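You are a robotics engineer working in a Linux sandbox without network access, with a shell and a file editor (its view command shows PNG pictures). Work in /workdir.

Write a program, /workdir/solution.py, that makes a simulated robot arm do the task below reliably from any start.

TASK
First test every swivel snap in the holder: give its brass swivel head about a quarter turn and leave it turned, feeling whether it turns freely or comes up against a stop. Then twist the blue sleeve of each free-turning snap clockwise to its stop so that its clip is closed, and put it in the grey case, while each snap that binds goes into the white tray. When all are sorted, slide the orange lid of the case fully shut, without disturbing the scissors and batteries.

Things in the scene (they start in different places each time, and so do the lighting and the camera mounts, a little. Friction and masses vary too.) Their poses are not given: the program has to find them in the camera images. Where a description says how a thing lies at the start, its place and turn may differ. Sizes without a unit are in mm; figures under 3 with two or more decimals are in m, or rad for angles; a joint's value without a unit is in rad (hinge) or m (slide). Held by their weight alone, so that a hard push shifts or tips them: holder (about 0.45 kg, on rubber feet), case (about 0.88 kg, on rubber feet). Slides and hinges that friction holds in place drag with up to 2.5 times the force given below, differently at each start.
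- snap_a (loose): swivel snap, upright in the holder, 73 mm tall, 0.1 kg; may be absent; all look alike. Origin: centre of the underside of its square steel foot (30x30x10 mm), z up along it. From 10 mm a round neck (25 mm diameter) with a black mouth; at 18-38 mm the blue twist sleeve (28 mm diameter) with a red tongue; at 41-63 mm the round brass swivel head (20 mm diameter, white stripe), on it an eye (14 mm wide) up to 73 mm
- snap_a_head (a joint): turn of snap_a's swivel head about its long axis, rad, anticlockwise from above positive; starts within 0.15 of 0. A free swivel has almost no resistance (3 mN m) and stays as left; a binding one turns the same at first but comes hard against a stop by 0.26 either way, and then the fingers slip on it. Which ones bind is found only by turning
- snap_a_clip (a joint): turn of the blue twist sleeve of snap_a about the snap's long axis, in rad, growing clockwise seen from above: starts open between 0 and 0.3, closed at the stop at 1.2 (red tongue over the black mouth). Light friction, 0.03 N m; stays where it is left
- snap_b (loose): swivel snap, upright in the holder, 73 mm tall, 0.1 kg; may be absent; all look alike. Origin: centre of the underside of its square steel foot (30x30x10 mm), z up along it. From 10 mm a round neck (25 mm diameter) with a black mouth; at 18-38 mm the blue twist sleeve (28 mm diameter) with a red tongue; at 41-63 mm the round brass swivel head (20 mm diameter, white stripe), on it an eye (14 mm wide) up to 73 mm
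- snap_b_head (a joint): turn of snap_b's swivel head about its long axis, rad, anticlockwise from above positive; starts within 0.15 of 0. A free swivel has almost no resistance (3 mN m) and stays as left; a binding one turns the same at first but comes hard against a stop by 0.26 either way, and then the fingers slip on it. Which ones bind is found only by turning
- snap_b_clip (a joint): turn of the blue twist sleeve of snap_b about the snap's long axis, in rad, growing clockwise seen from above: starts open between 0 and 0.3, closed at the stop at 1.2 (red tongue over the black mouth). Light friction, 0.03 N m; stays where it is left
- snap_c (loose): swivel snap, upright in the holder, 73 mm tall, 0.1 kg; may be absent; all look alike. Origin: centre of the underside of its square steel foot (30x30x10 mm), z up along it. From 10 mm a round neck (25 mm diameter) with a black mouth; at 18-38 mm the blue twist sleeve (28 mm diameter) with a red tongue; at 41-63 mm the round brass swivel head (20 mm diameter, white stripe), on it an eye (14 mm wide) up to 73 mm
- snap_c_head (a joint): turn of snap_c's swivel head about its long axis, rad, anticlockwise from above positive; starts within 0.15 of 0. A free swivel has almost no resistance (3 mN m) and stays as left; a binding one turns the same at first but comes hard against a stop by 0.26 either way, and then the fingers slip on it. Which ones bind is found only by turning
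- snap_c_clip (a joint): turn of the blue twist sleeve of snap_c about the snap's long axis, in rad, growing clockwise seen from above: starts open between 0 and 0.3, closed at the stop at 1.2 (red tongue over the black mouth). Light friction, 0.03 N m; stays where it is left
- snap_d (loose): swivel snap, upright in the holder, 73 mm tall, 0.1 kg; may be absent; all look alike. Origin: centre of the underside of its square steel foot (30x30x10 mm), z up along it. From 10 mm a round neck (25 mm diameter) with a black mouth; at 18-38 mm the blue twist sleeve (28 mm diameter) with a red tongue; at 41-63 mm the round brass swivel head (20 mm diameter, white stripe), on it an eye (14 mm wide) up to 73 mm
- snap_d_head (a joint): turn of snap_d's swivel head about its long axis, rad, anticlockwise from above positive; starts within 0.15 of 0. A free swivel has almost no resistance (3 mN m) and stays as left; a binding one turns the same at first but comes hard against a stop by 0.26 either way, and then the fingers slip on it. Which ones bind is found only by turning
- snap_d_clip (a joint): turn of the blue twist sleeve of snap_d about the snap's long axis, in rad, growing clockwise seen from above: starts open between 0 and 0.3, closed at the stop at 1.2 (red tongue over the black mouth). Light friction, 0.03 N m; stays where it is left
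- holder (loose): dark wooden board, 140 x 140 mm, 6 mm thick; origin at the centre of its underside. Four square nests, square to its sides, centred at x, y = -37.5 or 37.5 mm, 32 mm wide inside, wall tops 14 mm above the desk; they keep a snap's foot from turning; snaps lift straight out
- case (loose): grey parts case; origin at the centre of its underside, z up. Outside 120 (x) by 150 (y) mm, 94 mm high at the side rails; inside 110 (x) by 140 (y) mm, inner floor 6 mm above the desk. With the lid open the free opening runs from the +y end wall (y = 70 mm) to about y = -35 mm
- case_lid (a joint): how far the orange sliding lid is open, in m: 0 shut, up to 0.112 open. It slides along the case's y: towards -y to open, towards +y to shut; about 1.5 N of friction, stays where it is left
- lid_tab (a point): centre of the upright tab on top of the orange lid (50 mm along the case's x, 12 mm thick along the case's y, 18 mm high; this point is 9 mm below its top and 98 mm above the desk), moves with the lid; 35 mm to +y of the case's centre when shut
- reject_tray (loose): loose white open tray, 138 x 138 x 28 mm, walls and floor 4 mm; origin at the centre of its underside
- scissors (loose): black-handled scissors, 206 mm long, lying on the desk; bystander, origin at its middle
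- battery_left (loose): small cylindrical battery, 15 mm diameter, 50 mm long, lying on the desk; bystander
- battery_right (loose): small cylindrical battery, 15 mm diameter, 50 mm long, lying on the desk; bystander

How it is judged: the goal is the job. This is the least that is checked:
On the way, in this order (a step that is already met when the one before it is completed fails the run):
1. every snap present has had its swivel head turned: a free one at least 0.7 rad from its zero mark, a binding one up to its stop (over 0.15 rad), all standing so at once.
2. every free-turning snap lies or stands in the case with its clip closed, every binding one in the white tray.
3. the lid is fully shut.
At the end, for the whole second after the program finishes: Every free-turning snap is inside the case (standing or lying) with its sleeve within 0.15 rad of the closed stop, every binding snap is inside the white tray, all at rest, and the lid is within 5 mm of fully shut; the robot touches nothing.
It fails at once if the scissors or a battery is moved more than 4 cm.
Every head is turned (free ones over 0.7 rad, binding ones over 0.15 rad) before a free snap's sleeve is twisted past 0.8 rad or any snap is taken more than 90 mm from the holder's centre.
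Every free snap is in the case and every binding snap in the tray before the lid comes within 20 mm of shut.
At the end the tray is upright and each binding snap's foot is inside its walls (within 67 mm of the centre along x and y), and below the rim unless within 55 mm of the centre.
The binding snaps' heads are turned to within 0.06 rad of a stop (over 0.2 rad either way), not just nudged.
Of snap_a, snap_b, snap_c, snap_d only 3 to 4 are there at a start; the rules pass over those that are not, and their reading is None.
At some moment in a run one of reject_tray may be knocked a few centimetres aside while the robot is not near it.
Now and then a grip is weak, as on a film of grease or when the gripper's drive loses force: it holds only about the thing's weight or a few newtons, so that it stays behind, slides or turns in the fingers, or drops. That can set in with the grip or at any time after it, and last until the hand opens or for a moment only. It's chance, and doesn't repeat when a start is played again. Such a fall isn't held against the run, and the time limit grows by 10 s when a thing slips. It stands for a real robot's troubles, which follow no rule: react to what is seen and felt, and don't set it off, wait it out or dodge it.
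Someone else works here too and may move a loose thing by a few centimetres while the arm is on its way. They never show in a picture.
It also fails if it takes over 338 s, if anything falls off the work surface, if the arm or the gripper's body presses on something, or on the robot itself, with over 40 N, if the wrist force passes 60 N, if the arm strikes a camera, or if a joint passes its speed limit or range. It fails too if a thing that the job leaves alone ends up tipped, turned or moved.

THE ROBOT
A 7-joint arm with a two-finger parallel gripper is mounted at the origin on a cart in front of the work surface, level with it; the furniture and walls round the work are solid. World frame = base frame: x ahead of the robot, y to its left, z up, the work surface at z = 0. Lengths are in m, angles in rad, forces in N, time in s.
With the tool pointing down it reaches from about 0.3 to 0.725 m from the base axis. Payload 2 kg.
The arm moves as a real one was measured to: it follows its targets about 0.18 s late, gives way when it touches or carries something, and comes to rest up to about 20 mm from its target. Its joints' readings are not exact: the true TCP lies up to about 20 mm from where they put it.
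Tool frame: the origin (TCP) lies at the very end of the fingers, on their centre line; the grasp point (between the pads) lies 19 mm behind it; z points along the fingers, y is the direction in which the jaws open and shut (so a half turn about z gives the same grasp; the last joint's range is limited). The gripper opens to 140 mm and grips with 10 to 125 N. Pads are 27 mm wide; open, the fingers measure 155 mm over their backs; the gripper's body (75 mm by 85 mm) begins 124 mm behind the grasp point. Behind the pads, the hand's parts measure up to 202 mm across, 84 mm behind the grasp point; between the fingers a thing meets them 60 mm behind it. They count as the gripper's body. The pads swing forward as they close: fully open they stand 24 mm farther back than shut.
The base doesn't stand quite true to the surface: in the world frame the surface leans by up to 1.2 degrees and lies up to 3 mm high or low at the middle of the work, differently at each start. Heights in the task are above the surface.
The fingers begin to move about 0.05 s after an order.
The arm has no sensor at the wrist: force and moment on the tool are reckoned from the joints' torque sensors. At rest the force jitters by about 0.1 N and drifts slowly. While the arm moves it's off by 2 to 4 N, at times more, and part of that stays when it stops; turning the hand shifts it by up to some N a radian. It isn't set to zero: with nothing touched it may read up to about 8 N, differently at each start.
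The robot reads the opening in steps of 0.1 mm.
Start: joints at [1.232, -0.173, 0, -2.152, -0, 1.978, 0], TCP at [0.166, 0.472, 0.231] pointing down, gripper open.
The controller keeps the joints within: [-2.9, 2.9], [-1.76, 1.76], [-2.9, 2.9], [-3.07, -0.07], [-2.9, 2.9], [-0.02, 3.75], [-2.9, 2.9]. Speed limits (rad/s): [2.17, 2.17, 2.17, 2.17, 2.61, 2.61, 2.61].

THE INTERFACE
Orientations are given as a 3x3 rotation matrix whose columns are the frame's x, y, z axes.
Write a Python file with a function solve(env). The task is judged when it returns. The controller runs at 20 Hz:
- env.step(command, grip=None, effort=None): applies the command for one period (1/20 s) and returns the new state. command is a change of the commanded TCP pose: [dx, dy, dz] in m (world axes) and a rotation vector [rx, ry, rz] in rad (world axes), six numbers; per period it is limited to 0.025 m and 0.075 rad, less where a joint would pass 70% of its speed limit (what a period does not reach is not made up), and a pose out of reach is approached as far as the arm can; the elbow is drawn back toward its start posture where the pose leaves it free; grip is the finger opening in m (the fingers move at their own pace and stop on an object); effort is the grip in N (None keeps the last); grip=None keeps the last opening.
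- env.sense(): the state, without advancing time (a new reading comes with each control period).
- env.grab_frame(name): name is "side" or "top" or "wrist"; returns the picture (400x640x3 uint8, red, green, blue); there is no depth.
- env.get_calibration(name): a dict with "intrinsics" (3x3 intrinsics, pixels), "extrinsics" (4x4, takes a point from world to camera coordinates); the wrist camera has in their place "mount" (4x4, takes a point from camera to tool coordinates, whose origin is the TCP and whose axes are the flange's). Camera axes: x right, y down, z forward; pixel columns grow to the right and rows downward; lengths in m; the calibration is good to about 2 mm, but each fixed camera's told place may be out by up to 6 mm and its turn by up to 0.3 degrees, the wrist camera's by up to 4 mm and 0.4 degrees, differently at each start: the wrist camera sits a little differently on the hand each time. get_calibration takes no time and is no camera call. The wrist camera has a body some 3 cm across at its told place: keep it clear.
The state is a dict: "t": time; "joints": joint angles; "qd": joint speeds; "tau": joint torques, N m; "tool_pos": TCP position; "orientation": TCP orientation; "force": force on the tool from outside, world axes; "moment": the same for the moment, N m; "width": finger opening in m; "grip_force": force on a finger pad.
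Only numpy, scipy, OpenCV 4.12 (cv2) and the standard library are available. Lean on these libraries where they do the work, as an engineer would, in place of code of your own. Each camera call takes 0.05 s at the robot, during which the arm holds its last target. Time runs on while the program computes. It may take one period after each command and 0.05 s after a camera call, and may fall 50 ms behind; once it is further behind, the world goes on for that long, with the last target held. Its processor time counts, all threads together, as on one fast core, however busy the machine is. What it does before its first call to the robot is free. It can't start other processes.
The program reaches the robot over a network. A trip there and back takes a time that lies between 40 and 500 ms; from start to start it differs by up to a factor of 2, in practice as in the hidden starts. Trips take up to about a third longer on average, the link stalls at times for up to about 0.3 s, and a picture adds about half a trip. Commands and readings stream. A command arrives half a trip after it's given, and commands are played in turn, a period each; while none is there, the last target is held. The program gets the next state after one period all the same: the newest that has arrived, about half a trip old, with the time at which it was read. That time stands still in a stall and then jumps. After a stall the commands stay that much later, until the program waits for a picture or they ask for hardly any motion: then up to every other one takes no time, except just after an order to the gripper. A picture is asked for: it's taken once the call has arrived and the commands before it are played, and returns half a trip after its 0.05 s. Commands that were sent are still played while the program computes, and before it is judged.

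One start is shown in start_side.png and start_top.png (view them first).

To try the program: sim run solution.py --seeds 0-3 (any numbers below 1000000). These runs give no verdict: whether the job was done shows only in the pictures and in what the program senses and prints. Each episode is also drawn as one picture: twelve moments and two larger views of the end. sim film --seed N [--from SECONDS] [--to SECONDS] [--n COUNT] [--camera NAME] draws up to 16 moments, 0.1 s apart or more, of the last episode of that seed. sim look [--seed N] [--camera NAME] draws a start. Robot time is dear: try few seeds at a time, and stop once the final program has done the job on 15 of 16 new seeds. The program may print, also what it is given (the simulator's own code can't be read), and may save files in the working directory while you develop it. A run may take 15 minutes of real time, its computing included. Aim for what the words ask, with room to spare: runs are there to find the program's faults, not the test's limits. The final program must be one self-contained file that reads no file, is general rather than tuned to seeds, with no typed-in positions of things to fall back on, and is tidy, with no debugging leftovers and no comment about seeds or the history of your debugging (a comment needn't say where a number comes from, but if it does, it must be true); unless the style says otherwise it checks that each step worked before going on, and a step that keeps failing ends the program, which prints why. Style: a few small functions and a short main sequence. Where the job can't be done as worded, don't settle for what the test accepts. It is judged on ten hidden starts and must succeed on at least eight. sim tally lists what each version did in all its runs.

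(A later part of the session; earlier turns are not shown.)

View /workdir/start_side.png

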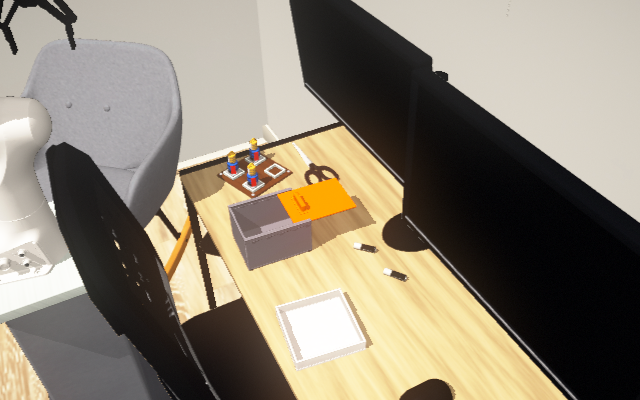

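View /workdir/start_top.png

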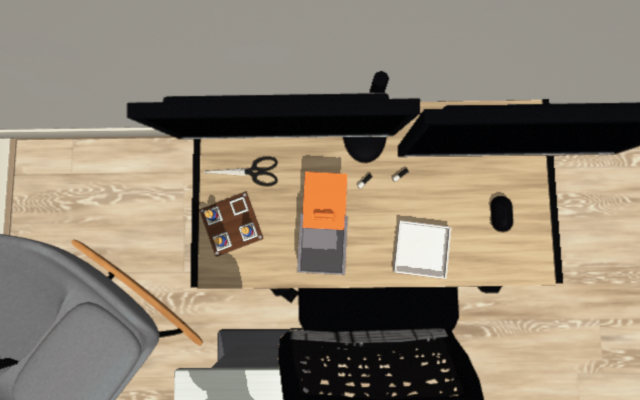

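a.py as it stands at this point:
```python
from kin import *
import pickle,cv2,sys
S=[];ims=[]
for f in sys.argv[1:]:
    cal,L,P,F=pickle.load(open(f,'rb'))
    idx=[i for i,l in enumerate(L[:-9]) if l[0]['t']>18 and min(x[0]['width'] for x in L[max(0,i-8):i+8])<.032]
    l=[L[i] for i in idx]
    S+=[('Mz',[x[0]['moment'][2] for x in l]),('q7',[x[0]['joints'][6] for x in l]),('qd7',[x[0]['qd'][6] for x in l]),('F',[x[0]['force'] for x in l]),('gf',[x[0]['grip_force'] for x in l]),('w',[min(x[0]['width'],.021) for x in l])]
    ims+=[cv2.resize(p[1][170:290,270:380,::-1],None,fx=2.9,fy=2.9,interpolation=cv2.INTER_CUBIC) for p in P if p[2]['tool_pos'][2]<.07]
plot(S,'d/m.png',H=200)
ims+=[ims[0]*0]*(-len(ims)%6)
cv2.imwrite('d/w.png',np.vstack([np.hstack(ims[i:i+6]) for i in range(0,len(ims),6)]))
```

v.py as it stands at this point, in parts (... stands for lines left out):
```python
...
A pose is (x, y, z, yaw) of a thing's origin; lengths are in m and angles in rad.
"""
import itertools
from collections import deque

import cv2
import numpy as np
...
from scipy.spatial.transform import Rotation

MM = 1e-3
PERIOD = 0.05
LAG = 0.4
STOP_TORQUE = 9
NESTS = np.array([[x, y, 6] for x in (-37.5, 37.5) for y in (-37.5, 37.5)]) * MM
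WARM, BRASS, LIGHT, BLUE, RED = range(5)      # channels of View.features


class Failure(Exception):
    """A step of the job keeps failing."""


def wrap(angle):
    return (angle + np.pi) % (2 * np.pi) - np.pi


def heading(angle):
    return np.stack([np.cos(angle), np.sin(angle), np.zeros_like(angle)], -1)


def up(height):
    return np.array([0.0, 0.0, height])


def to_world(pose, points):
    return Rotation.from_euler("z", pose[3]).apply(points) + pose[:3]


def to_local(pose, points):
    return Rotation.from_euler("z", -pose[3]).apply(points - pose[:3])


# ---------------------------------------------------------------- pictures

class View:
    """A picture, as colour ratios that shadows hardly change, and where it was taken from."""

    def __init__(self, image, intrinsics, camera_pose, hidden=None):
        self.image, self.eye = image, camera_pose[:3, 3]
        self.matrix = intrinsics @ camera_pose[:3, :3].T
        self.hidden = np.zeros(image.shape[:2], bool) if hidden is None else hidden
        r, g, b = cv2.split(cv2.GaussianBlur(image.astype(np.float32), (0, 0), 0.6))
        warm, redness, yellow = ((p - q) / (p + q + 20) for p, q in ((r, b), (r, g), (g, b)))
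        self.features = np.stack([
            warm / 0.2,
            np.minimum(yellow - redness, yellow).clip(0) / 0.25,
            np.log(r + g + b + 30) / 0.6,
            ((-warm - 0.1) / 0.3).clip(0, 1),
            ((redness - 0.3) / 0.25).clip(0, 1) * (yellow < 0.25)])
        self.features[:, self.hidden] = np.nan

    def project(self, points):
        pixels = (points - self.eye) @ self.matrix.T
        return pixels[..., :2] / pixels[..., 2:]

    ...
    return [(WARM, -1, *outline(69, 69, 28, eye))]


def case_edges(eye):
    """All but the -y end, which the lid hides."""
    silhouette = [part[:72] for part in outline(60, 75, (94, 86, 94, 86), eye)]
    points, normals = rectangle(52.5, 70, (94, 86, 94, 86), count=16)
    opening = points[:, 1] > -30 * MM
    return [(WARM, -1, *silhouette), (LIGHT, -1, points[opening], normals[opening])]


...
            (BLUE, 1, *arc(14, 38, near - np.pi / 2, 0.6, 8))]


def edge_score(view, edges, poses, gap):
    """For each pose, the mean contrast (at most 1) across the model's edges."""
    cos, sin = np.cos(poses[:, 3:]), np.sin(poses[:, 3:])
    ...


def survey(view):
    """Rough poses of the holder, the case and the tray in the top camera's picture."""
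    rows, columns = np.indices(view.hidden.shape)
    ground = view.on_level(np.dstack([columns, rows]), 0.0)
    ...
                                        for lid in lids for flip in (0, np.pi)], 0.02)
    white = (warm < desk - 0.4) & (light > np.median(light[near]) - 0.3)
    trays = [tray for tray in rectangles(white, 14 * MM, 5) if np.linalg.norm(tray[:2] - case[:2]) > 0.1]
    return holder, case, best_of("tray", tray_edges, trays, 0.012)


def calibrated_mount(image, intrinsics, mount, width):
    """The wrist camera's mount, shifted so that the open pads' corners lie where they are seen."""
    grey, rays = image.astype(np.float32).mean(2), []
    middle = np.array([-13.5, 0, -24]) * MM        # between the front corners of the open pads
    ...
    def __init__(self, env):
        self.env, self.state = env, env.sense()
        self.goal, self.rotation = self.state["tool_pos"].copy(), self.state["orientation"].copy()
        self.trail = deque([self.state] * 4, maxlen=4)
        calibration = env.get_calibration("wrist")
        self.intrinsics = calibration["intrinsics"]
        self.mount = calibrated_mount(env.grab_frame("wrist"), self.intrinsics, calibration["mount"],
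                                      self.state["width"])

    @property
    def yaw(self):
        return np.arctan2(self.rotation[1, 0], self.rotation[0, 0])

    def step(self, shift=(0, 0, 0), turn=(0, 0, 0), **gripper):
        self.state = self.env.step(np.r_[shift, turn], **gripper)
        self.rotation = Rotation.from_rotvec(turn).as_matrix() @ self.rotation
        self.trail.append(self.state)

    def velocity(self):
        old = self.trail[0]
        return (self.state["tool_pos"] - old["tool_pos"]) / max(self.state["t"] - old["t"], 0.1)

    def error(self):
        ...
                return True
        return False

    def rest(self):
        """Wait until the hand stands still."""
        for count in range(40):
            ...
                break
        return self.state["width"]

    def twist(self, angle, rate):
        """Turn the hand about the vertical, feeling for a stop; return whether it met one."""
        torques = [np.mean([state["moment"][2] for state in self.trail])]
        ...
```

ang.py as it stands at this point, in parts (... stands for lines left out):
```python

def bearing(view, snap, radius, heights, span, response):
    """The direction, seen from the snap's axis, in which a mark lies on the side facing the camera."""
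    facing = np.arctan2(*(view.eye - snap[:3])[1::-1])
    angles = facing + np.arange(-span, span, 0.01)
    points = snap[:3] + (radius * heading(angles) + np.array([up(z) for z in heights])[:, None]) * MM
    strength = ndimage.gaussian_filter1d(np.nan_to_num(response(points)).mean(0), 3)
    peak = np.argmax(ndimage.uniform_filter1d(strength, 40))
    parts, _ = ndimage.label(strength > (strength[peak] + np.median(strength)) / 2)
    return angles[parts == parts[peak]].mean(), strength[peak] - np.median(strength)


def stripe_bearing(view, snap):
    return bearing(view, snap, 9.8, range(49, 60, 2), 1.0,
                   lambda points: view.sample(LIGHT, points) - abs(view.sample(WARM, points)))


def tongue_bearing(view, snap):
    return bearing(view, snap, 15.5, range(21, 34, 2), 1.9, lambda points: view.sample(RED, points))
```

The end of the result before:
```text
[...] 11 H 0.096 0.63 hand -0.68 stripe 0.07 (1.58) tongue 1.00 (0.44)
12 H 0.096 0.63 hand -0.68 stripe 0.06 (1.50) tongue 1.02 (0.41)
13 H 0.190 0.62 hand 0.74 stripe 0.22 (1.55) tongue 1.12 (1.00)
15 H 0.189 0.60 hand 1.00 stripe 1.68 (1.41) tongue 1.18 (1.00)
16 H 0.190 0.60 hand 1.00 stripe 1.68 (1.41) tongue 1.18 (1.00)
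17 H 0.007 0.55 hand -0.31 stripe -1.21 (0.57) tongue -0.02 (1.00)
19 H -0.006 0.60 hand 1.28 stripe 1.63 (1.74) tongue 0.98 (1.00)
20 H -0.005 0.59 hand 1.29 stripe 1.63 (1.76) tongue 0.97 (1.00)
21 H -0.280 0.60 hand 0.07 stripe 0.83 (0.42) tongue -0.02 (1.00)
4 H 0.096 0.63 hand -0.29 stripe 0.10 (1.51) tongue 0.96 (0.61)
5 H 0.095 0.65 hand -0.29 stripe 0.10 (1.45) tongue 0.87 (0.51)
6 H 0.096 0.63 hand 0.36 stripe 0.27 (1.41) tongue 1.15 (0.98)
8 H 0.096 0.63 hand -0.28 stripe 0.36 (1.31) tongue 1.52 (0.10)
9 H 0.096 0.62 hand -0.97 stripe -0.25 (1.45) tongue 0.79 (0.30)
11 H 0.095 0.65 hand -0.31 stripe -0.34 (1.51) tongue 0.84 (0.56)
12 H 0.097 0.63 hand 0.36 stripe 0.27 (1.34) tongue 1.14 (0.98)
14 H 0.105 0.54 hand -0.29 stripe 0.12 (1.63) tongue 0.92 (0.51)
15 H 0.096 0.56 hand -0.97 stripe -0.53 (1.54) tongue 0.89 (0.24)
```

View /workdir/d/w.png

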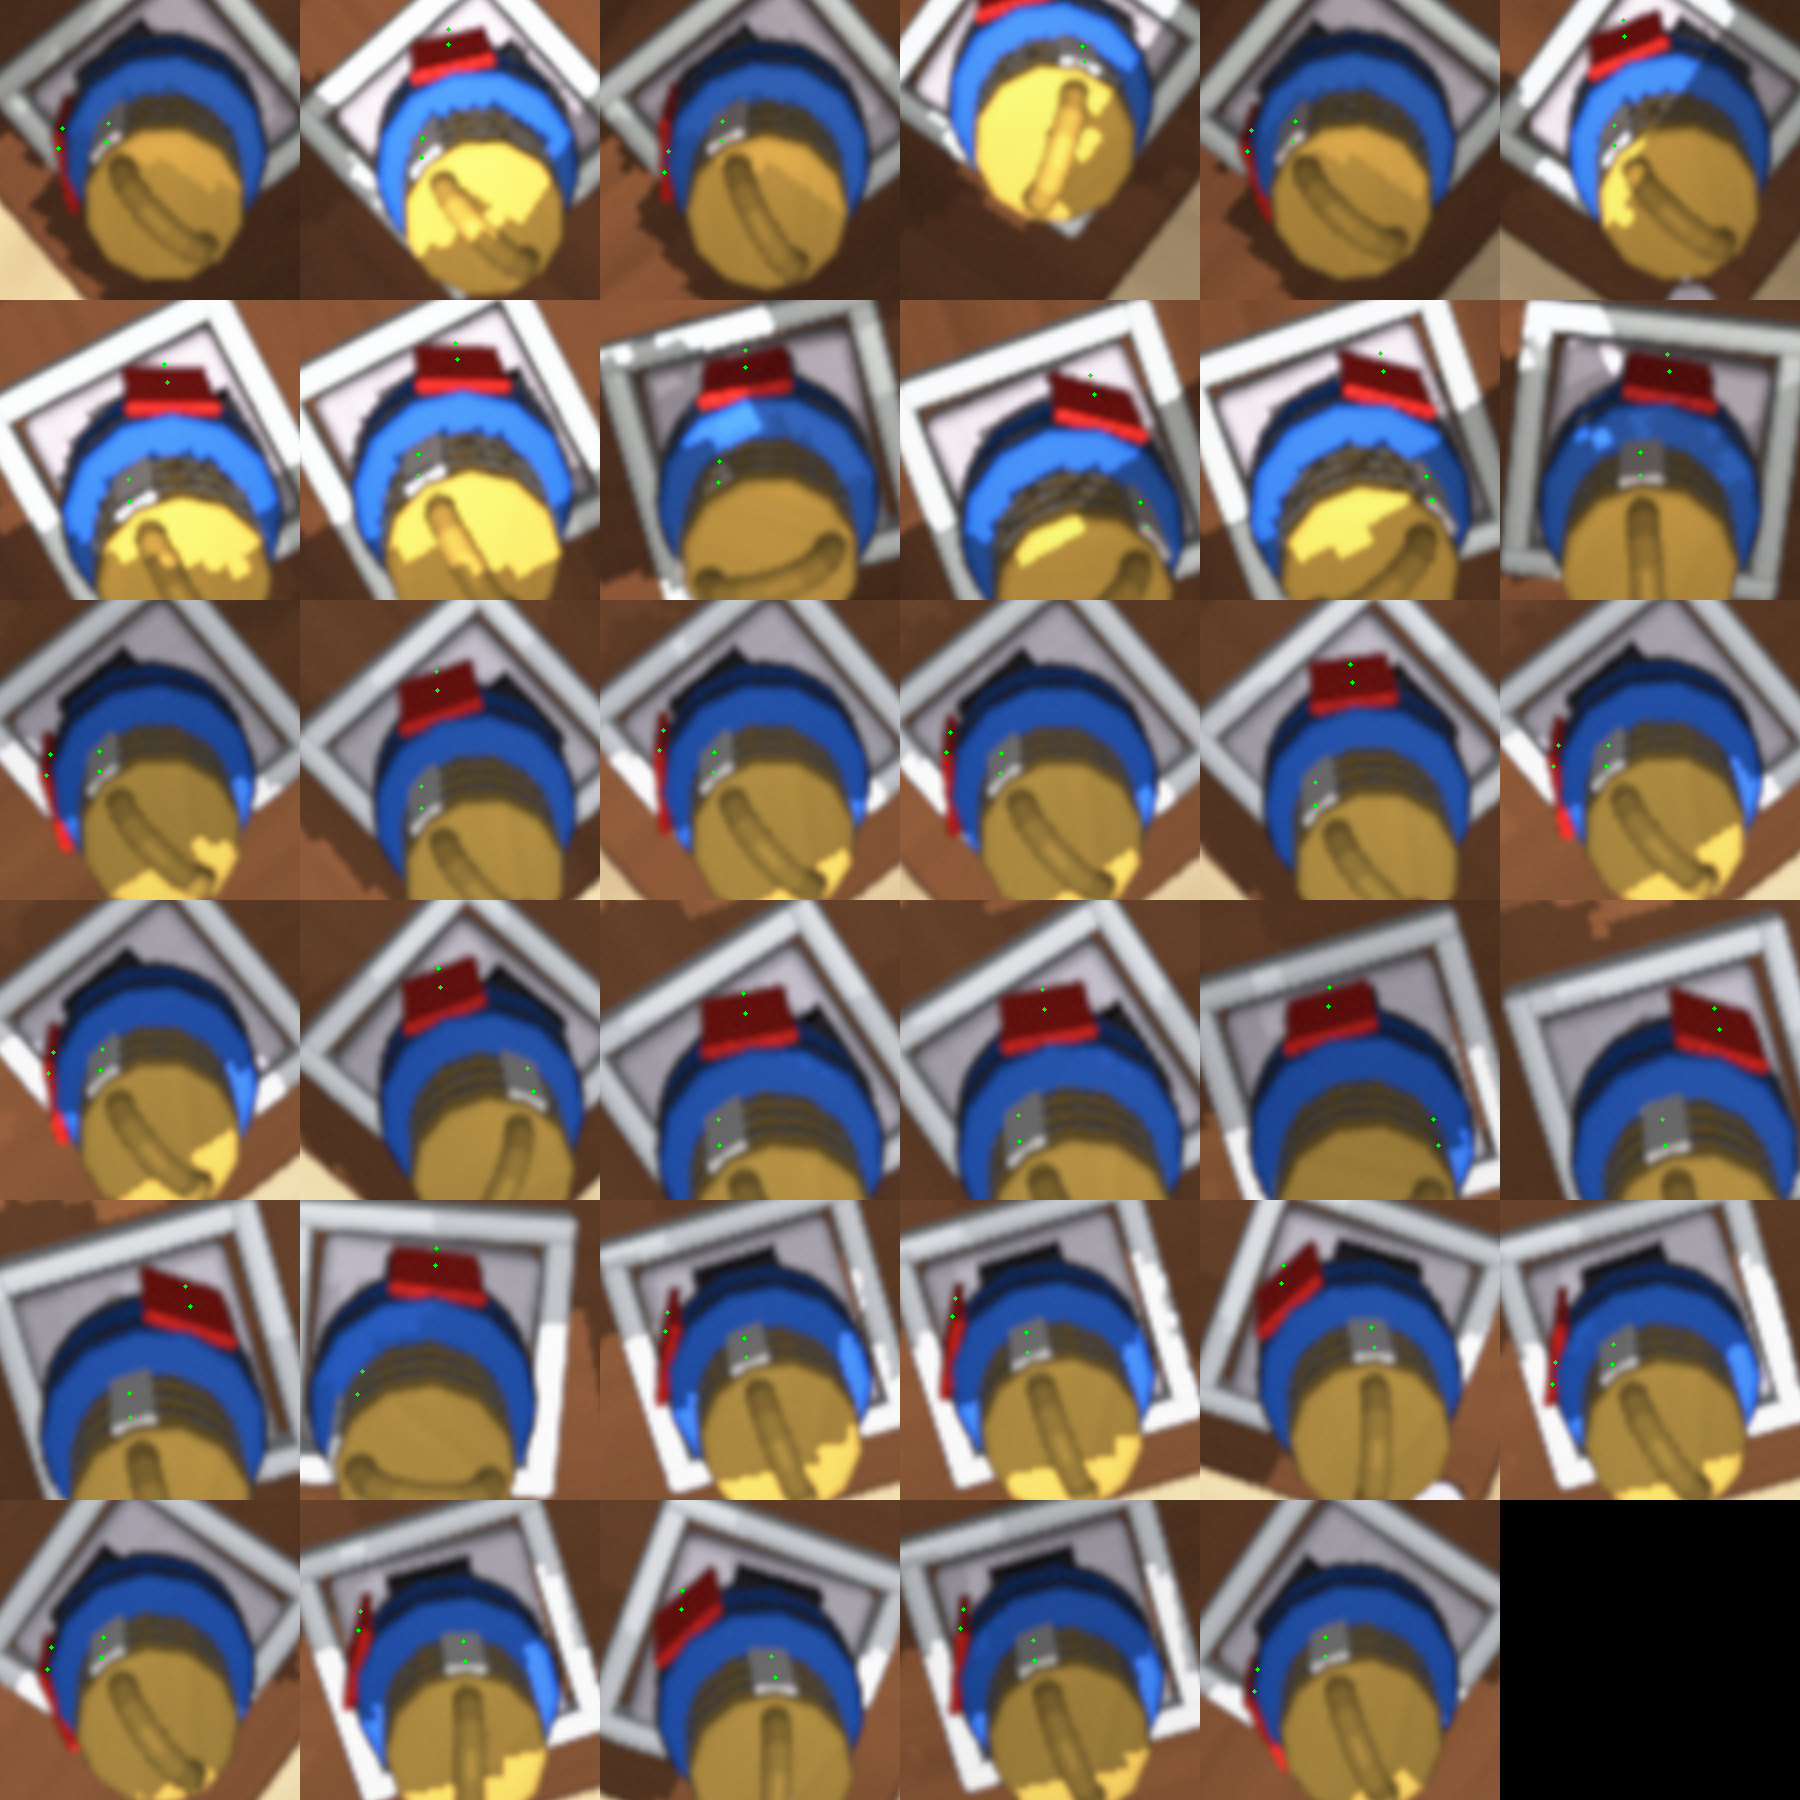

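```bash
cd /workdir; python3 - <<'E'
s=open('v.py').read()
a=s.index('MM = 1e-3');b=s.index('def wrap(')
s=s[:a]+'''MM = 1e-3
PERIOD = 0.05
LAG = 0.4                    # from a command to the reading that shows it
REACH = 0.75                 # with the hand low; the hand looks and travels within VIEW_REACH
VIEW_REACH = 0.70
TRAVEL = 175 * MM            # TCP height at which a hanging snap clears the case and the lid's tab
HOVER = 100 * MM             # TCP height above a snap's underside for the last look from above
OPEN = 46 * MM
PINCH = 1.1 * MM             # closing this far past touching grips so lightly that the holder stays put
STOP_TORQUE = 0.04           # N m let go when the fingers open after turning against a stop
BUMP_FORCE = 13.0            # N of unexpected contact that ends a descent
SEEN = 0.28                  # least edge score of a thing that is really there

NESTS = np.array([[x, y, 6] for x in (-37.5, 37.5) for y in (-37.5, 37.5)]) * MM
PLAY = 0.07                  # how far a foot can turn in its nest
LID_TOP, LID_EDGE, TAB = 89 * MM, 72 * MM, 35 * MM      # in the case's frame, with the lid shut

Grip = namedtuple("Grip", "height diameter")            # TCP height above the snap's underside
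HEAD, SLEEVE, LYING = Grip(47 * MM, 20 * MM), Grip(26 * MM, 28 * MM), Grip(5 * MM, 28 * MM)
WARM, BRASS, LIGHT, BLUE, RED = range(5)                # channels of View.features


class Failure(Exception):
    """A step of the job keeps failing."""


class Dropped(Exception):
    """The fingers have lost what they held."""


@dataclass(eq=False)
class Thing:
    """The holder, the case or the tray."""
    name: str
    model: object            # its edges, as a function of where they are seen from
    pose: np.ndarray
    floor: float             # height at which snaps stand in it
    inside: tuple            # half sizes within its walls
    slots: np.ndarray        # where snaps can stand, in its own frame
    contents: list = field(default_factory=list)


@dataclass(eq=False)
class Snap:
    home: Thing              # what it is in, or None
    place: np.ndarray        # its position in the frame of its home
    pose: np.ndarray
    binds: bool = None
    lying: bool = False


'''+s[b:]
s=s.replace("from collections import deque\n","from collections import deque, namedtuple\nfrom dataclasses import dataclass, field\n")
s=s.replace('''def heading(angle)''','''def nearest(angle, period, target):
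    """The angle, give or take whole periods, that is closest to the target."""
    return angle + period * np.round((target - angle) / period)


def within(point, reach):
    """The point, drawn in toward the base axis if it lies beyond this reach."""
    return np.r_[point[:2] * min(1, reach / np.hypot(*point[:2])), point[2]]


def heading(angle)''')
s=s.replace('''def edge_score(''','''def lying_edges(eye):
    """A snap on its side, with its head toward +x and the origin under the middle of its sleeve."""
    return [(BLUE, 1, *rectangle(10, 14, (20, 14, 20, 14), count=8)),
            (BRASS, 1, *rectangle(11, 10, 16, (24, 0), 5)),
            (WARM, -1, *rectangle(5, 15, 28, (-23, 0), 3))]


def edge_score(''')
ang='''
def bearing(view, snap, radius, heights, span, response):
    """The direction from a snap's axis to a mark on the side that faces the camera."""
    angles = np.arctan2(*(view.eye - snap[:3])[1::-1]) + np.arange(-span, span, 0.01)
    points = snap[:3] + (radius * heading(angles) + np.array([up(z) for z in heights])[:, None]) * MM
    strength = ndimage.gaussian_filter1d(np.nan_to_num(response(points)).mean(0), 3)
    mark = ndimage.uniform_filter1d(strength, 40)
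    parts, _ = ndimage.label(strength > (mark.max() + np.median(strength)) / 2)
    return angles[parts == parts[np.argmax(mark * (parts > 0) - 99 * (parts == 0))]].mean()


def head_turn(view, snap):
    """How far the white stripe stands anticlockwise of the nest side where the mouth is."""
    stripe = bearing(view, snap.pose, 10.2, range(49, 60, 2), 0.9,
                     lambda points: view.sample(LIGHT, points) - abs(view.sample(WARM, points)))
    return wrap(stripe - snap.home.pose[3] - np.pi)


def tongue_turn(view, snap):
    """How far the red tongue stands anticlockwise of the nest side where the mouth is."""
    tongue = bearing(view, snap.pose, 15.5, range(21, 34, 2), 1.6, lambda points: view.sample(RED, points))
    return wrap(tongue - snap.home.pose[3] - np.pi)


def lid_opening(view, case):
    """How far the lid is open, from where its orange front edge is seen."""
    y = np.arange(-55, 85, 0.25) * MM
    points = np.array([[(x, along, LID_TOP) for along in y] for x in np.arange(-44, 45, 4) * MM])
    warm = view.sample(WARM, to_world(case.pose, points.reshape(-1, 3)).reshape(points.shape))
    fall = np.nan_to_num(warm[:, :-10] - warm[:, 10:]).mean(0)
    if fall.max() < 0.4:
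        raise Failure("the lid's front edge is not in view")
    return LID_EDGE - y[5 + np.argmax(ndimage.gaussian_filter1d(fall, 2))]

'''
s=s.replace('\ndef calibrated_mount',ang+'\ndef calibrated_mount')
s=s.replace('''    return holder, case, best_of("tray", tray_edges, trays, 0.012)
''','''    tray = best_of("tray", tray_edges, trays, 0.012)

    def grid(xs, ys, z):
        return np.array(list(itertools.product(xs, ys, [z]))) * MM

    return (Thing("holder", holder_edges, holder, 6 * MM, (70 * MM, 70 * MM), NESTS),
            Thing("case", case_edges, case, 6 * MM, (55 * MM, 70 * MM), grid((-21, 0, 21), (-5, 17, 38), 6)),
            Thing("tray", tray_edges, tray, 4 * MM, (58 * MM, 58 * MM), grid((-30, 0, 30), (-30, 0, 30), 4)))
''').replace('"""Rough poses of the holder, the case and the tray in the top camera\'s picture."""','"""The holder, the case and the tray, as roughly placed by the top camera\'s picture."""')
a=s.index('    def twist(');b=s.index('    def look(')
s=s[:a]+'''    def descend(self, position, speed=0.1):
        """Move down; stop and return False if the hand bumps into something."""
        before = self.state["force"][2]
        return not self.move(position, speed=speed, until=lambda: self.state["force"][2] - before > BUMP_FORCE)

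    def twist(self, grip, angle, rate=0.5):
        """Pinch, turn about the vertical and let go; return whether the hand felt a stop.

        The torque reading is too far off while the hand turns, so the stop is felt at rest, as
        the torque that vanishes when the fingers open.
        """
        self.grip(grip.diameter - PINCH, 10)
        count = int(np.ceil(abs(angle) / rate / PERIOD))
        for _ in range(count):
            self.step(self.trim(1.5 * MM) * [1, 1, 0], up(angle / count))
        self.rest()
        held = self.torque()
        _d=(self.state["grip_force"],self.state["joints"][6])
        self.grip(OPEN)
        released = self.torque()
        print('   twist %.2f gf %.1f dM %.3f dq %.4f'%(angle,_d[0],np.sign(angle)*(released-held),-np.sign(angle)*(self.state["joints"][6]-_d[1])))
        return np.sign(angle) * (released - held) > STOP_TORQUE

    def torque(self):
        for _ in self.trail.copy():
            self.step()
        return np.mean([state["moment"][2] for state in self.trail])

'''+s[b:]
s=s.replace('''        self.trail.append(self.state)
''','''        self.trail.append(self.state)
        if self.holding and self.state["width"] < 2.5 * MM:
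            self.holding = False
            raise Dropped
''').replace('''        self.trail = deque([self.state] * 4, maxlen=4)
''','''        self.trail = deque([self.state] * 4, maxlen=4)
        self.holding = False
''').replace('''        self.rotation = Rotation.from_rotvec(turn).as_matrix() @ self.rotation
''','''        self.rotation = Rotation.from_rotvec(turn).as_matrix() @ self.rotation
''').replace('''    @property
    def yaw(self):
        return np.arctan2(self.rotation[1, 0], self.rotation[0, 0])
''','''    @property
    def yaw(self):
        """The hand's heading; the wrist camera sits on the opposite side."""
        return nearest(np.arctan2(self.rotation[1, 0], self.rotation[0, 0]), 2 * np.pi, self.state["joints"][0])
''').replace('''    def rest(self):''','''    def rise(self, height, speed=0.2):
        self.move(np.r_[self.goal[:2], max(height, self.goal[2])], speed=speed)

    def rest(self):''')
s+='''

# ---------------------------------------------------------------- finding things with the wrist camera

def locate(arm, thing, vantage, yaw):
    """Look at a thing from a point in its own frame, until it is found where it was expected."""
    for attempt in range(4):
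        arm.move(within(to_world(thing.pose, vantage), VIEW_REACH), yaw(thing.pose))
        arm.rest()
        view = arm.look()
        pose, score = fit(view, thing.model, thing.pose, 0.09, 0.35, rise=True)
        moved = np.linalg.norm(pose[:2] - thing.pose[:2])
        print('  locate',thing.name,pose,'%.2f moved %.3f'%(score,moved))
        if score < SEEN:
            vantage = vantage + up(0.03)
            continue
        thing.pose = pose
        if moved < 0.03:
            return view
    raise Failure(f"the wrist camera cannot find the {thing.name}")


def find_snaps(arm, holder):
    """The snaps in the holder.  Its yaw is chosen so that their mouths face its -x side."""
    holder.pose[3] = nearest(holder.pose[3], np.pi / 2, 0)
    view = locate(arm, holder, to_local(holder.pose, holder.pose[:3] + [0.07, 0, TRAVEL]), lambda pose: 0.0)
    fits = [fit(view, snap_edges, np.r_[to_world(holder.pose, nest), 0], 4 * MM) for nest in NESTS]
    poses = [pose for pose, score in fits if score > SEEN]
    if not poses:
        raise Failure("no snap is seen in the holder")
    angles = np.linspace(0, 2 * np.pi, 72, endpoint=False)
    rings = np.array([pose[:3] + (15.5 * heading(angles) + up(z)) * MM for pose in poses for z in (26, 30, 34)])
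    tongues = np.angle(np.nansum(view.sample(RED, rings) * np.exp(1j * angles)))
    holder.pose[3] = nearest(holder.pose[3], np.pi / 2, wrap(tongues - 1.05 - np.pi))
    print('snaps',[round(f[1],2) for f in fits],wrap(tongues-np.pi-holder.pose[3]))
    for pose in poses:
        nest = min(NESTS, key=lambda nest: np.linalg.norm(to_world(holder.pose, nest) - pose[:3]))
        holder.contents.append(Snap(holder, nest, pose))
    return list(holder.contents)


def sight(arm, snap, from_above=False):
    """Take a picture and update the poses of a snap and its nest; None if it is not there."""
    view, guess = arm.look(), snap.pose
    if snap.home:
        pose, score = fit(view, snap.home.model, snap.home.pose, 0.06 if from_above else 0.01,
                          0.3 if from_above else 0.1, rise=from_above)
        if score > SEEN:
            snap.home.pose = pose
        guess = np.r_[to_world(snap.home.pose, snap.place), 0]
        if from_above: print('  hover',pose,'%.2f'%score)
    if snap.lying:
        pose, score = fit(view, lying_edges, guess, 10 * MM, 0.3)
    else:
        pose, score = fit(view, snap_edges, guess, 8 * MM)
    if score < SEEN:
        print('not seen',score)
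        return None
    snap.pose = pose
    return view


def centre_on(arm, snap, grip):
    """Bring the open fingers round a snap that has just been sighted; return the last picture."""
    for _ in range(4):
        if not arm.descend(snap.pose[:3] + up(grip.height)):
            return None
        arm.settle()
        view = sight(arm, snap)
        print('   off',(snap.pose[:3]+up(grip.height)-arm.state['tool_pos'])*1e3)
        if view is None or off_centre(arm, snap) < 2 * MM:
            return view
    return None


def off_centre(arm, snap):
    return np.linalg.norm(snap.pose[:2] - arm.state["tool_pos"][:2])


def approach(arm, snap, grip, turn):
    """Come down round a snap, with the hand turned this far from its home's heading."""
    for _ in range(3):
        base = snap.pose[2]
        arm.rise(base + HOVER)
        arm.step(grip=OPEN)
        above = to_world(snap.home.pose, snap.place) if snap.home else snap.pose[:3]
        arm.move(above + up(HOVER), turn + (snap.home.pose[3] if snap.home else 0))
        arm.rest()
        if sight(arm, snap, from_above=True) and off_centre(arm, snap) < 15 * MM:
            view = centre_on(arm, snap, grip)
            if view:
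                return view
    raise Failure("the fingers cannot be brought round a snap")


def regrip(arm, snap, grip, turn):
    """After a turn, shift the open fingers as far as needed for the next grip on the same snap."""
    yaw = snap.home.pose[3] + turn
    target = snap.pose[:3] + up(grip.height)
    if abs(yaw - arm.yaw) < 0.4 and off_centre(arm, snap) < 2 * MM and abs(target[2] - arm.goal[2]) < 5 * MM:
        return
    arm.move(target, yaw, speed=0.1)
    if not centre_on(arm, snap, grip):
        approach(arm, snap, grip, turn)


# ---------------------------------------------------------------- the job

def test_head(arm, snap):
    """Give the swivel head a quarter turn, or turn it up to its stop, and note which it was."""
    angle = head_turn(approach(arm, snap, HEAD, -0.2), snap)
    was_at_stop = False
    for _ in range(6):
        felt_stop = arm.twist(HEAD, 0.35 if was_at_stop else min(np.pi / 2 - angle, 0.8 - min(angle, 0)))
        view = sight(arm, snap) or approach(arm, snap, HEAD, angle)
        angle = head_turn(view, snap)
        print('  head %.2f'%angle,felt_stop,snap.home.pose)
        at_stop = 0.22 < angle < 0.47
        if angle > 1.25 or (at_stop and (felt_stop or was_at_stop)):
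            snap.binds = at_stop
            return
        was_at_stop = at_stop
        regrip(arm, snap, HEAD, angle - 0.2)
    raise Failure("a swivel head neither turns nor comes up against a stop")


def close_clip(arm, snap):
    """Twist the sleeve clockwise until the tongue is seen over the mouth."""
    angle = tongue_turn(approach(arm, snap, SLEEVE, 1.15), snap)
    for _ in range(4):
        arm.twist(SLEEVE, -(angle + PLAY + 0.1))
        view = sight(arm, snap) or approach(arm, snap, SLEEVE, angle / 2)
        print('  clip from %.2f'%angle)
        angle = tongue_turn(view, snap)
        print('  clip %.2f'%angle,snap.home.pose)
        if angle < 0.02:
            return
        regrip(arm, snap, SLEEVE, angle)
    raise Failure("a sleeve does not turn to its stop")


def free_slot(box):
    """The slot that is clear of the snaps already there and, next, easiest to reach."""
    def merit(slot):
        taken = [np.linalg.norm((slot - snap.place)[:2]) - 15 * MM * snap.lying for snap in box.contents]
        radius = np.hypot(*to_world(box.pose, slot)[:2])
        return min(taken + [55 * MM]) + 0.5 * np.linalg.norm(slot[:2] - box.slots.mean(0)[:2]) \\
            - 0.05 * radius - max(0, radius - REACH)
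    return max(box.slots, key=merit)


def facing_case(pose):
    return nearest(pose[3] + np.pi / 2, np.pi, 0)


def facing_tray(pose):
    """Side on, so that the fingers hide little of it and the wrist keeps away from the monitors."""
    return np.arctan2(pose[1], pose[0]) - 1.2


def carry(arm, snap, grip, box):
    """Grip the snap between the fingers and set it down in the box; return whether it is there."""
    width = arm.grip(0, 40)
    print('  grip',width)
    if abs(width - grip.diameter) > 6 * MM:
        return False
    arm.holding = True
    arm.rise(arm.goal[2] + 12 * MM, speed=0.03)
    arm.rise(box.pose[2] + TRAVEL)
    if snap.home:
        snap.home.contents.remove(snap)
        snap.home = None
    middle = np.r_[box.slots.mean(0)[:2], TRAVEL]
    for _ in range(3):
        locate(arm, box, middle, facing_case if box.name == "case" else facing_tray)
        slot = free_slot(box)
        if grip is SLEEVE and arm.state["width"] < 24 * MM:
            grip = HEAD
        height = 30 * MM if snap.lying and box.name == "case" else grip.height
        target = to_world(box.pose, slot + up(height))
        arm.move(np.r_[within(target, VIEW_REACH + 0.02)[:2], arm.goal[2] - 10 * MM])
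        arm.settle(2.5 * MM)
        if arm.descend(target + up(8 * MM)):
            arm.settle(2.5 * MM)
            arm.descend(target - up(4 * MM), speed=0.03)
        if arm.goal[2] < target[2] + 35 * MM:
            break
        arm.rise(box.pose[2] + TRAVEL)
    else:
        raise Failure(f"the way down into the {box.name} is blocked")
    arm.rest()
    print('  place',(arm.state['tool_pos']-target)*1e3,arm.state['force'],slot,np.hypot(*target[:2]))
    arm.holding = False
    arm.grip(arm.state["width"] + 13 * MM)
    snap.pose = np.r_[to_world(box.pose, slot), arm.yaw]
    arm.move(within(np.r_[arm.goal[:2], box.pose[2] + 140 * MM], REACH), speed=0.15)
    arm.rest()
    if snap.lying or not sight(arm, snap):
        return False
    snap.home, snap.place = box, to_local(box.pose, snap.pose[:3])
    print('  stands',(snap.place-slot)*1e3)
    box.contents.append(snap)
    return True


def sort_snap(arm, snap, box, things):
    """Take a snap from the holder to its box, fetching it again if it gets away."""
    if snap.binds:
        grip = SLEEVE           # leaves the head at its stop
        approach(arm, snap, grip, 1.05)
    else:
        grip = HEAD             # keeps the wide part of the hand above the case
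        close_clip(arm, snap)
        regrip(arm, snap, grip, 0.0)
    if not carry(arm, snap, grip, box):
        raise Failure("carry")
    arm.rise(box.pose[2] + 140 * MM)


def shut_lid(arm, case):
    """Push the lid's tab with the back of the closed fingers until the lid is seen to be shut."""
    def side_on(pose):
        return nearest(pose[3], np.pi, -np.pi / 2)

    def behind_tab(opening, height):
        return to_world(case.pose, np.array([0, TAB - opening - 13.5 * MM, LID_TOP + height]))

    def measure():
        arm.rest()
        view = arm.look()
        pose, score = fit(view, case_outline, case.pose, 8 * MM, 0.05)
        if score > SEEN:
            case.pose = pose
        r=lid_opening(view, case)
        print('  lid %.4f'%r,pose,'%.2f'%score,to_local(case.pose,arm.state['tool_pos']),arm.state['force'])
        return r

    arm.rise(case.pose[2] + 140 * MM)
    arm.step(grip=0, effort=40)
    opening = lid_opening(locate(arm, case, np.array([-55, 0, 150]) * MM, side_on), case)
    print('lid',opening)
    for _ in range(4):
        arm.move(behind_tab(opening + 12 * MM, 40 * MM), side_on(case.pose))
        arm.settle(3 * MM)
        if arm.descend(behind_tab(opening + 12 * MM, 8 * MM), speed=0.06):
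            arm.settle()
            arm.move(behind_tab(min(opening, 10 * MM), 8 * MM), speed=0.07)
            forward = heading(case.pose[3] + np.pi / 2)
            arm.move(arm.goal + forward * (min(measure(), 20 * MM) + 2 * MM), speed=0.02)
            measure()
            arm.move(arm.goal - forward * 15 * MM)
        arm.rise(case.pose[2] + 140 * MM)
        opening = measure()
        if opening < 2.5 * MM:
            return
    raise Failure("the lid does not shut")


def solve(env):
    try:
        arm = Arm(env)
        arm.step(grip=OPEN)
        top = env.get_calibration("top")
        things = survey(View(env.grab_frame("top"), top["intrinsics"], np.linalg.inv(top["extrinsics"])))
        holder, case, tray = things
        snaps = find_snaps(arm, holder)
        for snap in snaps:
            test_head(arm, snap)
        for snap in sorted(snaps, key=lambda snap: not snap.binds):
            sort_snap(arm, snap, tray if snap.binds else case, things)
        shut_lid(arm, case)
        print(f"Done: {len(case.contents)} in the case, {len(tray.contents)} in the tray, lid shut.")
    except Failure as failure:
        print(f"Stopped: {failure}.")
'''
s=s.replace('''def case_edges(eye):
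    """All but the -y end, which the lid hides."""
    silhouette = [part[:72] for part in outline(60, 75, (94, 86, 94, 86), eye)]
''','''def case_outline(eye):
    """All but the -y end, which the lid hides."""
    return [(WARM, -1, *[part[:72] for part in outline(60, 75, (94, 86, 94, 86), eye)])]


def case_edges(eye):
''').replace("return [(WARM, -1, *silhouette), (LIGHT, -1, points[opening], normals[opening])]","return case_outline(eye) + [(LIGHT, -1, points[opening], normals[opening])]")
s=s.replace('''        arm.rise(base + HOVER)
        arm.step(grip=OPEN)''','''        arm.rise(base + HOVER)
        arm.step(grip=OPEN)''')
s=s.replace('''        arm.move(above + up(HOVER), turn + (snap.home.pose[3] if snap.home else 0))
''','''        yaw = turn + (snap.home.pose[3] if snap.home else 0)
        if np.linalg.norm(above[:2] - arm.goal[:2]) > 0.12:
            arm.move(np.r_[above[:2], max(arm.goal[2], base + 135 * MM)], yaw)
        arm.move(above + up(HOVER), yaw)
''')
open('w.py','w').write(s)
E
cat w.py devwrap.py > dev.py; sim run dev.py --seeds 5-6
```

```text
seed 5: ran (172.92 s, 5.07 s of it while the program computed)
  peaks (forces smoothed over 0.04 s; joint_speed as a share of its limit): {'wrist_N': 4.84, 'joint_speed': 0.55}; upsets: ['reject_tray knocked at 21.3 s']
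  printed:
    6.5   locate holder [ 0.5176 -0.0395  0.0001 -0.2783] 0.72 moved 0.017
    6.5 snaps [np.float64(0.68), np.float64(0.64), np.float64(0.01), np.float64(0.62)] 1.1499476978922578
    9.0   hover [ 0.5172 -0.0388  0.0011 -0.2751] 0.66
    13.5    off [-1.4361  2.1761 -0.4775]
    15.4    off [-0.3808 -1.133   0.9971]
    18.8    twist 0.80 gf 9.5 dM 0.126 dq 0.0002
    19.4   head 0.91 True [ 0.5167 -0.0364  0.0011 -0.2774]
    22.5    twist 0.66 gf 9.8 dM -0.005 dq 0.0001
    23.0   head 1.55 False [ 0.5163 -0.0356  0.0011 -0.2654]
    26.4   hover [ 0.5179 -0.0365  0.0028 -0.2771] 0.59
    30.8    off [-0.2249  0.8505  0.9986]
    34.5    twist 0.92 gf 9.4 dM 0.069 dq 0.0087
    35.0   head 0.29 True [ 0.5167 -0.0354  0.0028 -0.2728]
    38.0   hover [ 0.517  -0.0375  0.001  -0.2765] 0.68
    39.8    off [-1.1746  1.6893  0.488 ]
    42.8    off [-2.1055 -0.3635  0.1413]
    43.8    off [ 1.7304 -0.4056 -0.1102]
    47.2    twist 0.80 gf 9.5 dM -0.026 dq 0.0010
    47.7   head 0.77 False [ 0.5161 -0.0362  0.001  -0.2726]
    50.4    off [ 0.4794  0.4471 -1.6312]
    53.8    twist 0.80 gf 9.2 dM -0.024 dq 0.0011
    54.5   head 1.49 False [ 0.516  -0.0357  0.001  -0.2719]
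    57.4   hover [ 0.5171 -0.0374  0.0026 -0.2739] 0.71
    59.7    off [-0.3709  2.3523  1.6687]
    61.1    off [-1.1509  0.3919 -0.3101]
    61.7   grip 0.02516
    68.0   locate tray [ 0.5726 -0.5287 -0.0017  1.4078] 0.46 moved 0.071
    69.2   locate tray [ 0.5728 -0.5285 -0.0017  1.4032] 0.45 moved 0.000
    77.0   place [-0.5768  0.9081 -2.3891] [ 2.6782 -6.4202  0.2682] [0.03  0.03  0.004] 0.7379219368899328
    79.3   stands [-1.2498 -0.7621  0.    ]
    84.8   hover [ 0.5169 -0.0379  0.0012 -0.2705] 0.63
    89.2    off [-1.1019  3.4828  0.3587]
    93.0    off [-1.0814  1.6111 -0.8824]
    97.4    twist -1.31 gf 8.8 dM 0.265 dq 0.0072
    98.0   clip from 1.14
    98.0   clip -0.07 [ 0.5172 -0.0362  0.0012 -0.3171]
    101.7    off [ 1.0787 -0.2806 -0.001 ]
    102.3   grip 0.017168
    106.2   locate case [ 0.4626 -0.2503  0.0044  1.6635] 0.58 moved 0.017
    111.4   place [-0.1653 -2.1466 -2.4909] [ 2.3928 -4.667  -1.2479] [0.021 0.038 0.006] 0.4827448940679897
    113.5   stands [-4.4047  2.8863  0.    ]
    117.3   hover [ 0.5174 -0.0386  0.0005 -0.3192] 0.70
    122.2    off [-1.5538  3.2088  0.6212]
    126.1    off [2.0286 2.5788 0.1478]
    127.4    off [ 0.9799 -1.0671 -0.4567]
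    132.1    twist -1.26 gf 9.4 dM 0.333 dq 0.0112
    132.8   clip from 1.09
    132.8   clip -0.06 [ 0.5144 -0.0313  0.0005 -0.4005]
    137.4    off [ 0.9231 -1.3252 -0.8035]
    138.0   grip 0.017315999999999998
    142.1   locate case [ 0.4615 -0.2506  0.0042  1.6674] 0.62 moved 0.001
    147.3   place [1.0818 2.1742 2.8262] [ 1.6025 -4.5712 -2.7371] [-0.021 -0.005  0.006] 0.5412669345586846
    149.7   stands [-2.6895  0.3796  0.    ]
    152.9   locate case [ 0.3946 -0.2566  0.0019  1.6925] 0.26 moved 0.067
    154.3   locate case [ 0.3909 -0.2571  0.0031  1.6651] 0.27 moved 0.071
    155.8   locate case [ 0.4612 -0.2515  0.003   1.6654] 0.66 moved 0.001
    155.8 lid 0.11350000000000002
    166.8   lid 0.0250 [ 0.467  -0.2432  0.003   1.6452] 0.18 [0.0012 0.0007 0.0999] [ 5.2778 -6.244   0.4477]
    169.3   lid 0.0023 [ 0.4524 -0.2483  0.003   1.6097] 0.14 [0.0003 0.0235 0.0957] [ 3.4717 -7.3983  2.8595]
    171.4 Stopped: the lid's front edge is not in view.
    /workdir/d/r1684.pkl
seed 6: ran (186.17 s, 5.24 s of it while the program computed)
  peaks (forces smoothed over 0.04 s; joint_speed as a share of its limit): {'wrist_N': 7.53, 'joint_speed': 0.53}; upsets: ['reject_tray knocked at 8.0 s']
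  printed:
    8.1   locate holder [ 0.5313 -0.1554  0.0022  0.0912] 0.71 moved 0.017
    8.1 snaps [np.float64(0.06), np.float64(0.5), np.float64(0.53), np.float64(0.43)] 1.1566302492275176
    10.5   hover [ 0.5318 -0.1525  0.0037  0.0986] 0.61
    15.3    off [-1.9537  4.193  -1.0742]
    17.7    off [ 0.285  -0.0562  1.2267]
    21.1    twist 0.80 gf 9.7 dM -0.017 dq 0.0005
    21.6   head 0.89 False [ 0.5315 -0.1501  0.0037  0.0956]
    24.9    twist 0.68 gf 9.6 dM 0.002 dq 0.0004
    25.4   head 1.59 False [ 0.531  -0.1498  0.0037  0.0977]
    28.9   hover [ 0.5306 -0.153   0.0013  0.0947] 0.65
    33.5    off [-0.3925 -0.9223 -0.813 ]
    36.9    twist 0.80 gf 9.6 dM 0.082 dq 0.0018
    37.5   head 0.84 True [ 0.5296 -0.1512  0.0013  0.0939]
    39.0    off [1.0826 1.1322 0.5232]
    42.4    twist 0.73 gf 9.6 dM 0.011 dq 0.0021
    42.9   head 1.59 False [ 0.5293 -0.15    0.0013  0.0956]
    46.7   hover [ 0.5314 -0.1526  0.0038  0.094 ] 0.68
    51.4    off [2.0355 2.5461 0.511 ]
    53.0    off [ 0.5646  0.1283 -0.8175]
    56.5    twist 0.80 gf 9.2 dM 0.046 dq 0.0066
    57.0   head 0.27 True [ 0.5309 -0.1503  0.0038  0.0966]
    59.3   hover [ 0.5312 -0.1516  0.0031  0.0943] 0.67
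    63.4    off [ 0.0066  1.8016 -0.5008]
    64.0   grip 0.02516
    71.0   locate tray [ 0.4729 -0.5122  0.0061  2.5921] 0.48 moved 0.026
    76.6   place [ 0.1759 -1.4943  0.8769] [-4.9331 -2.4275 -1.4312] [ 0.03  -0.03   0.004] 0.6603886953733327
    79.0   stands [-0.6594  1.466  -0.    ]
    84.8   hover [ 0.5315 -0.1517  0.0042  0.0965] 0.67
    88.5    off [-0.4829  2.5925  0.1235]
    89.7    off [-0.5007  2.3071  0.1475]
    90.8    off [-0.5958  2.0755  0.1607]
    92.0    off [-0.6946  1.4365  0.1735]
    96.8    twist -1.38 gf 8.9 dM 0.194 dq 0.0083
    97.5   clip from 1.21
    97.5   clip 0.00 [ 0.5325 -0.1493  0.0042  0.0609]
    101.4    off [ 0.5634 -1.5228 -0.503 ]
    102.0   grip 0.017168
    106.2   locate case [ 0.4607 -0.333   0.0109  1.6679] 0.60 moved 0.013
    111.3   place [-0.3105 -2.2956 -1.9823] [ 2.0998  1.5823 -0.0274] [0.021 0.038 0.006] 0.5261502722191255
    113.5   stands [-7.4721  3.6161  0.    ]
    117.0   hover [ 0.5306 -0.1521  0.0003  0.0498] 0.65
    118.6   hover [ 0.5308 -0.1518  0.0006  0.0504] 0.66
    121.4    off [0.4161 4.5273 0.0297]
    122.6    off [-0.0609  2.9658  0.0881]
    124.4    off [-0.4026  1.8194  0.1065]
    128.4    twist -1.12 gf 9.6 dM 0.307 dq 0.0124
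    129.0   clip from 0.95
    129.0   clip -0.01 [ 0.5316 -0.1481  0.0006  0.0139]
    131.1    off [ 0.1558 -0.8851  0.3188]
    131.7   grip 0.017315999999999998
    135.7   locate case [ 0.4602 -0.3342  0.0097  1.6612] 0.62 moved 0.001
    142.8   place [ 0.813   1.3345 -0.9025] [-0.876   0.9858  0.6854] [-0.021 -0.005  0.006] 0.58646086652663
    144.9   stands [-4.3419  1.6519  0.    ]
    148.5   locate case [ 0.3903 -0.3393  0.0085  1.6558] 0.26 moved 0.070
    149.9   locate case [ 0.4596 -0.3339  0.0083  1.6601] 0.67 moved 0.001
    149.9 lid 0.10775000000000001
    157.5   lid 0.0250 [ 0.4602 -0.3293  0.0083  1.6618] 0.43 [-0.0078 -0.0006  0.0963] [-0.7575 -3.8582  2.5982]
    159.9   lid 0.0035 [ 0.4605 -0.3303  0.0083  1.665 ] 0.66 [-0.0037  0.0204  0.0961] [ 1.9335 -3.6268  0.946 ]
    161.7   lid 0.0035 [ 0.4604 -0.3325  0.0083  1.6621] 0.66 [-0.0012  0.0188  0.1377] [-4.1225 -3.7808 -1.068 ]
    165.9   lid 0.0038 [ 0.4604 -0.3295  0.0083  1.663 ] 0.54 [-0.0058  0.0106  0.0989] [ 0.7336 -2.6425  2.1732]
    167.2   lid 0.0038 [ 0.4604 -0.3304  0.0083  1.6621] 0.59 [-0.0012  0.0172  0.0973] [-1.8298 -3.5752  0.9185]
    169.1   lid 0.0035 [ 0.4603 -0.3317  0.0083  1.6591] 0.61 [-0.0041  0.003   0.1399] [-2.435 -2.201 -0.495]
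    173.8   lid 0.0035 [ 0.4604 -0.3299  0.0083  1.6626] 0.54 [-0.0031  0.0127  0.0965] [-2.0442 -2.7076  0.0943]
    175.1   lid 0.0038 [ 0.4604 -0.3303  0.0083  1.6632] 0.60 [-0.0013  0.0177  0.0968] [-2.0516 -2.8831  0.3118]
    177.1   lid 0.0035 [ 0.4604 -0.3324  0.0083  1.6614] 0.60 [-0.0017  0.0026  0.1393] [-2.9719 -3.9993  0.2056]
    181.5   lid 0.0038 [ 0.4604 -0.33    0.0083  1.6629] 0.60 [-0.0064  0.0151  0.0963] [-2.3931 -2.1502 -0.771 ]
    182.8   lid 0.0038 [ 0.4604 -0.33    0.0083  1.664 ] 0.62 [-0.0028  0.0201  0.098 ] [-2.1557 -3.4854 -0.1964]
    184.7   lid 0.0035 [ 0.4603 -0.3319  0.0083  1.6605] 0.61 [-0.0033  0.0039  0.1384] [-2.3189 -4.0829 -0.1552]
    184.7 Stopped: the lid does not shut.
    /workdir/d/r1685.pkl
seed 5 drawn, picture: /workdir/pics/film_10_5.png
seed 6 drawn, picture: /workdir/pics/film_10_6.png
2 run
```

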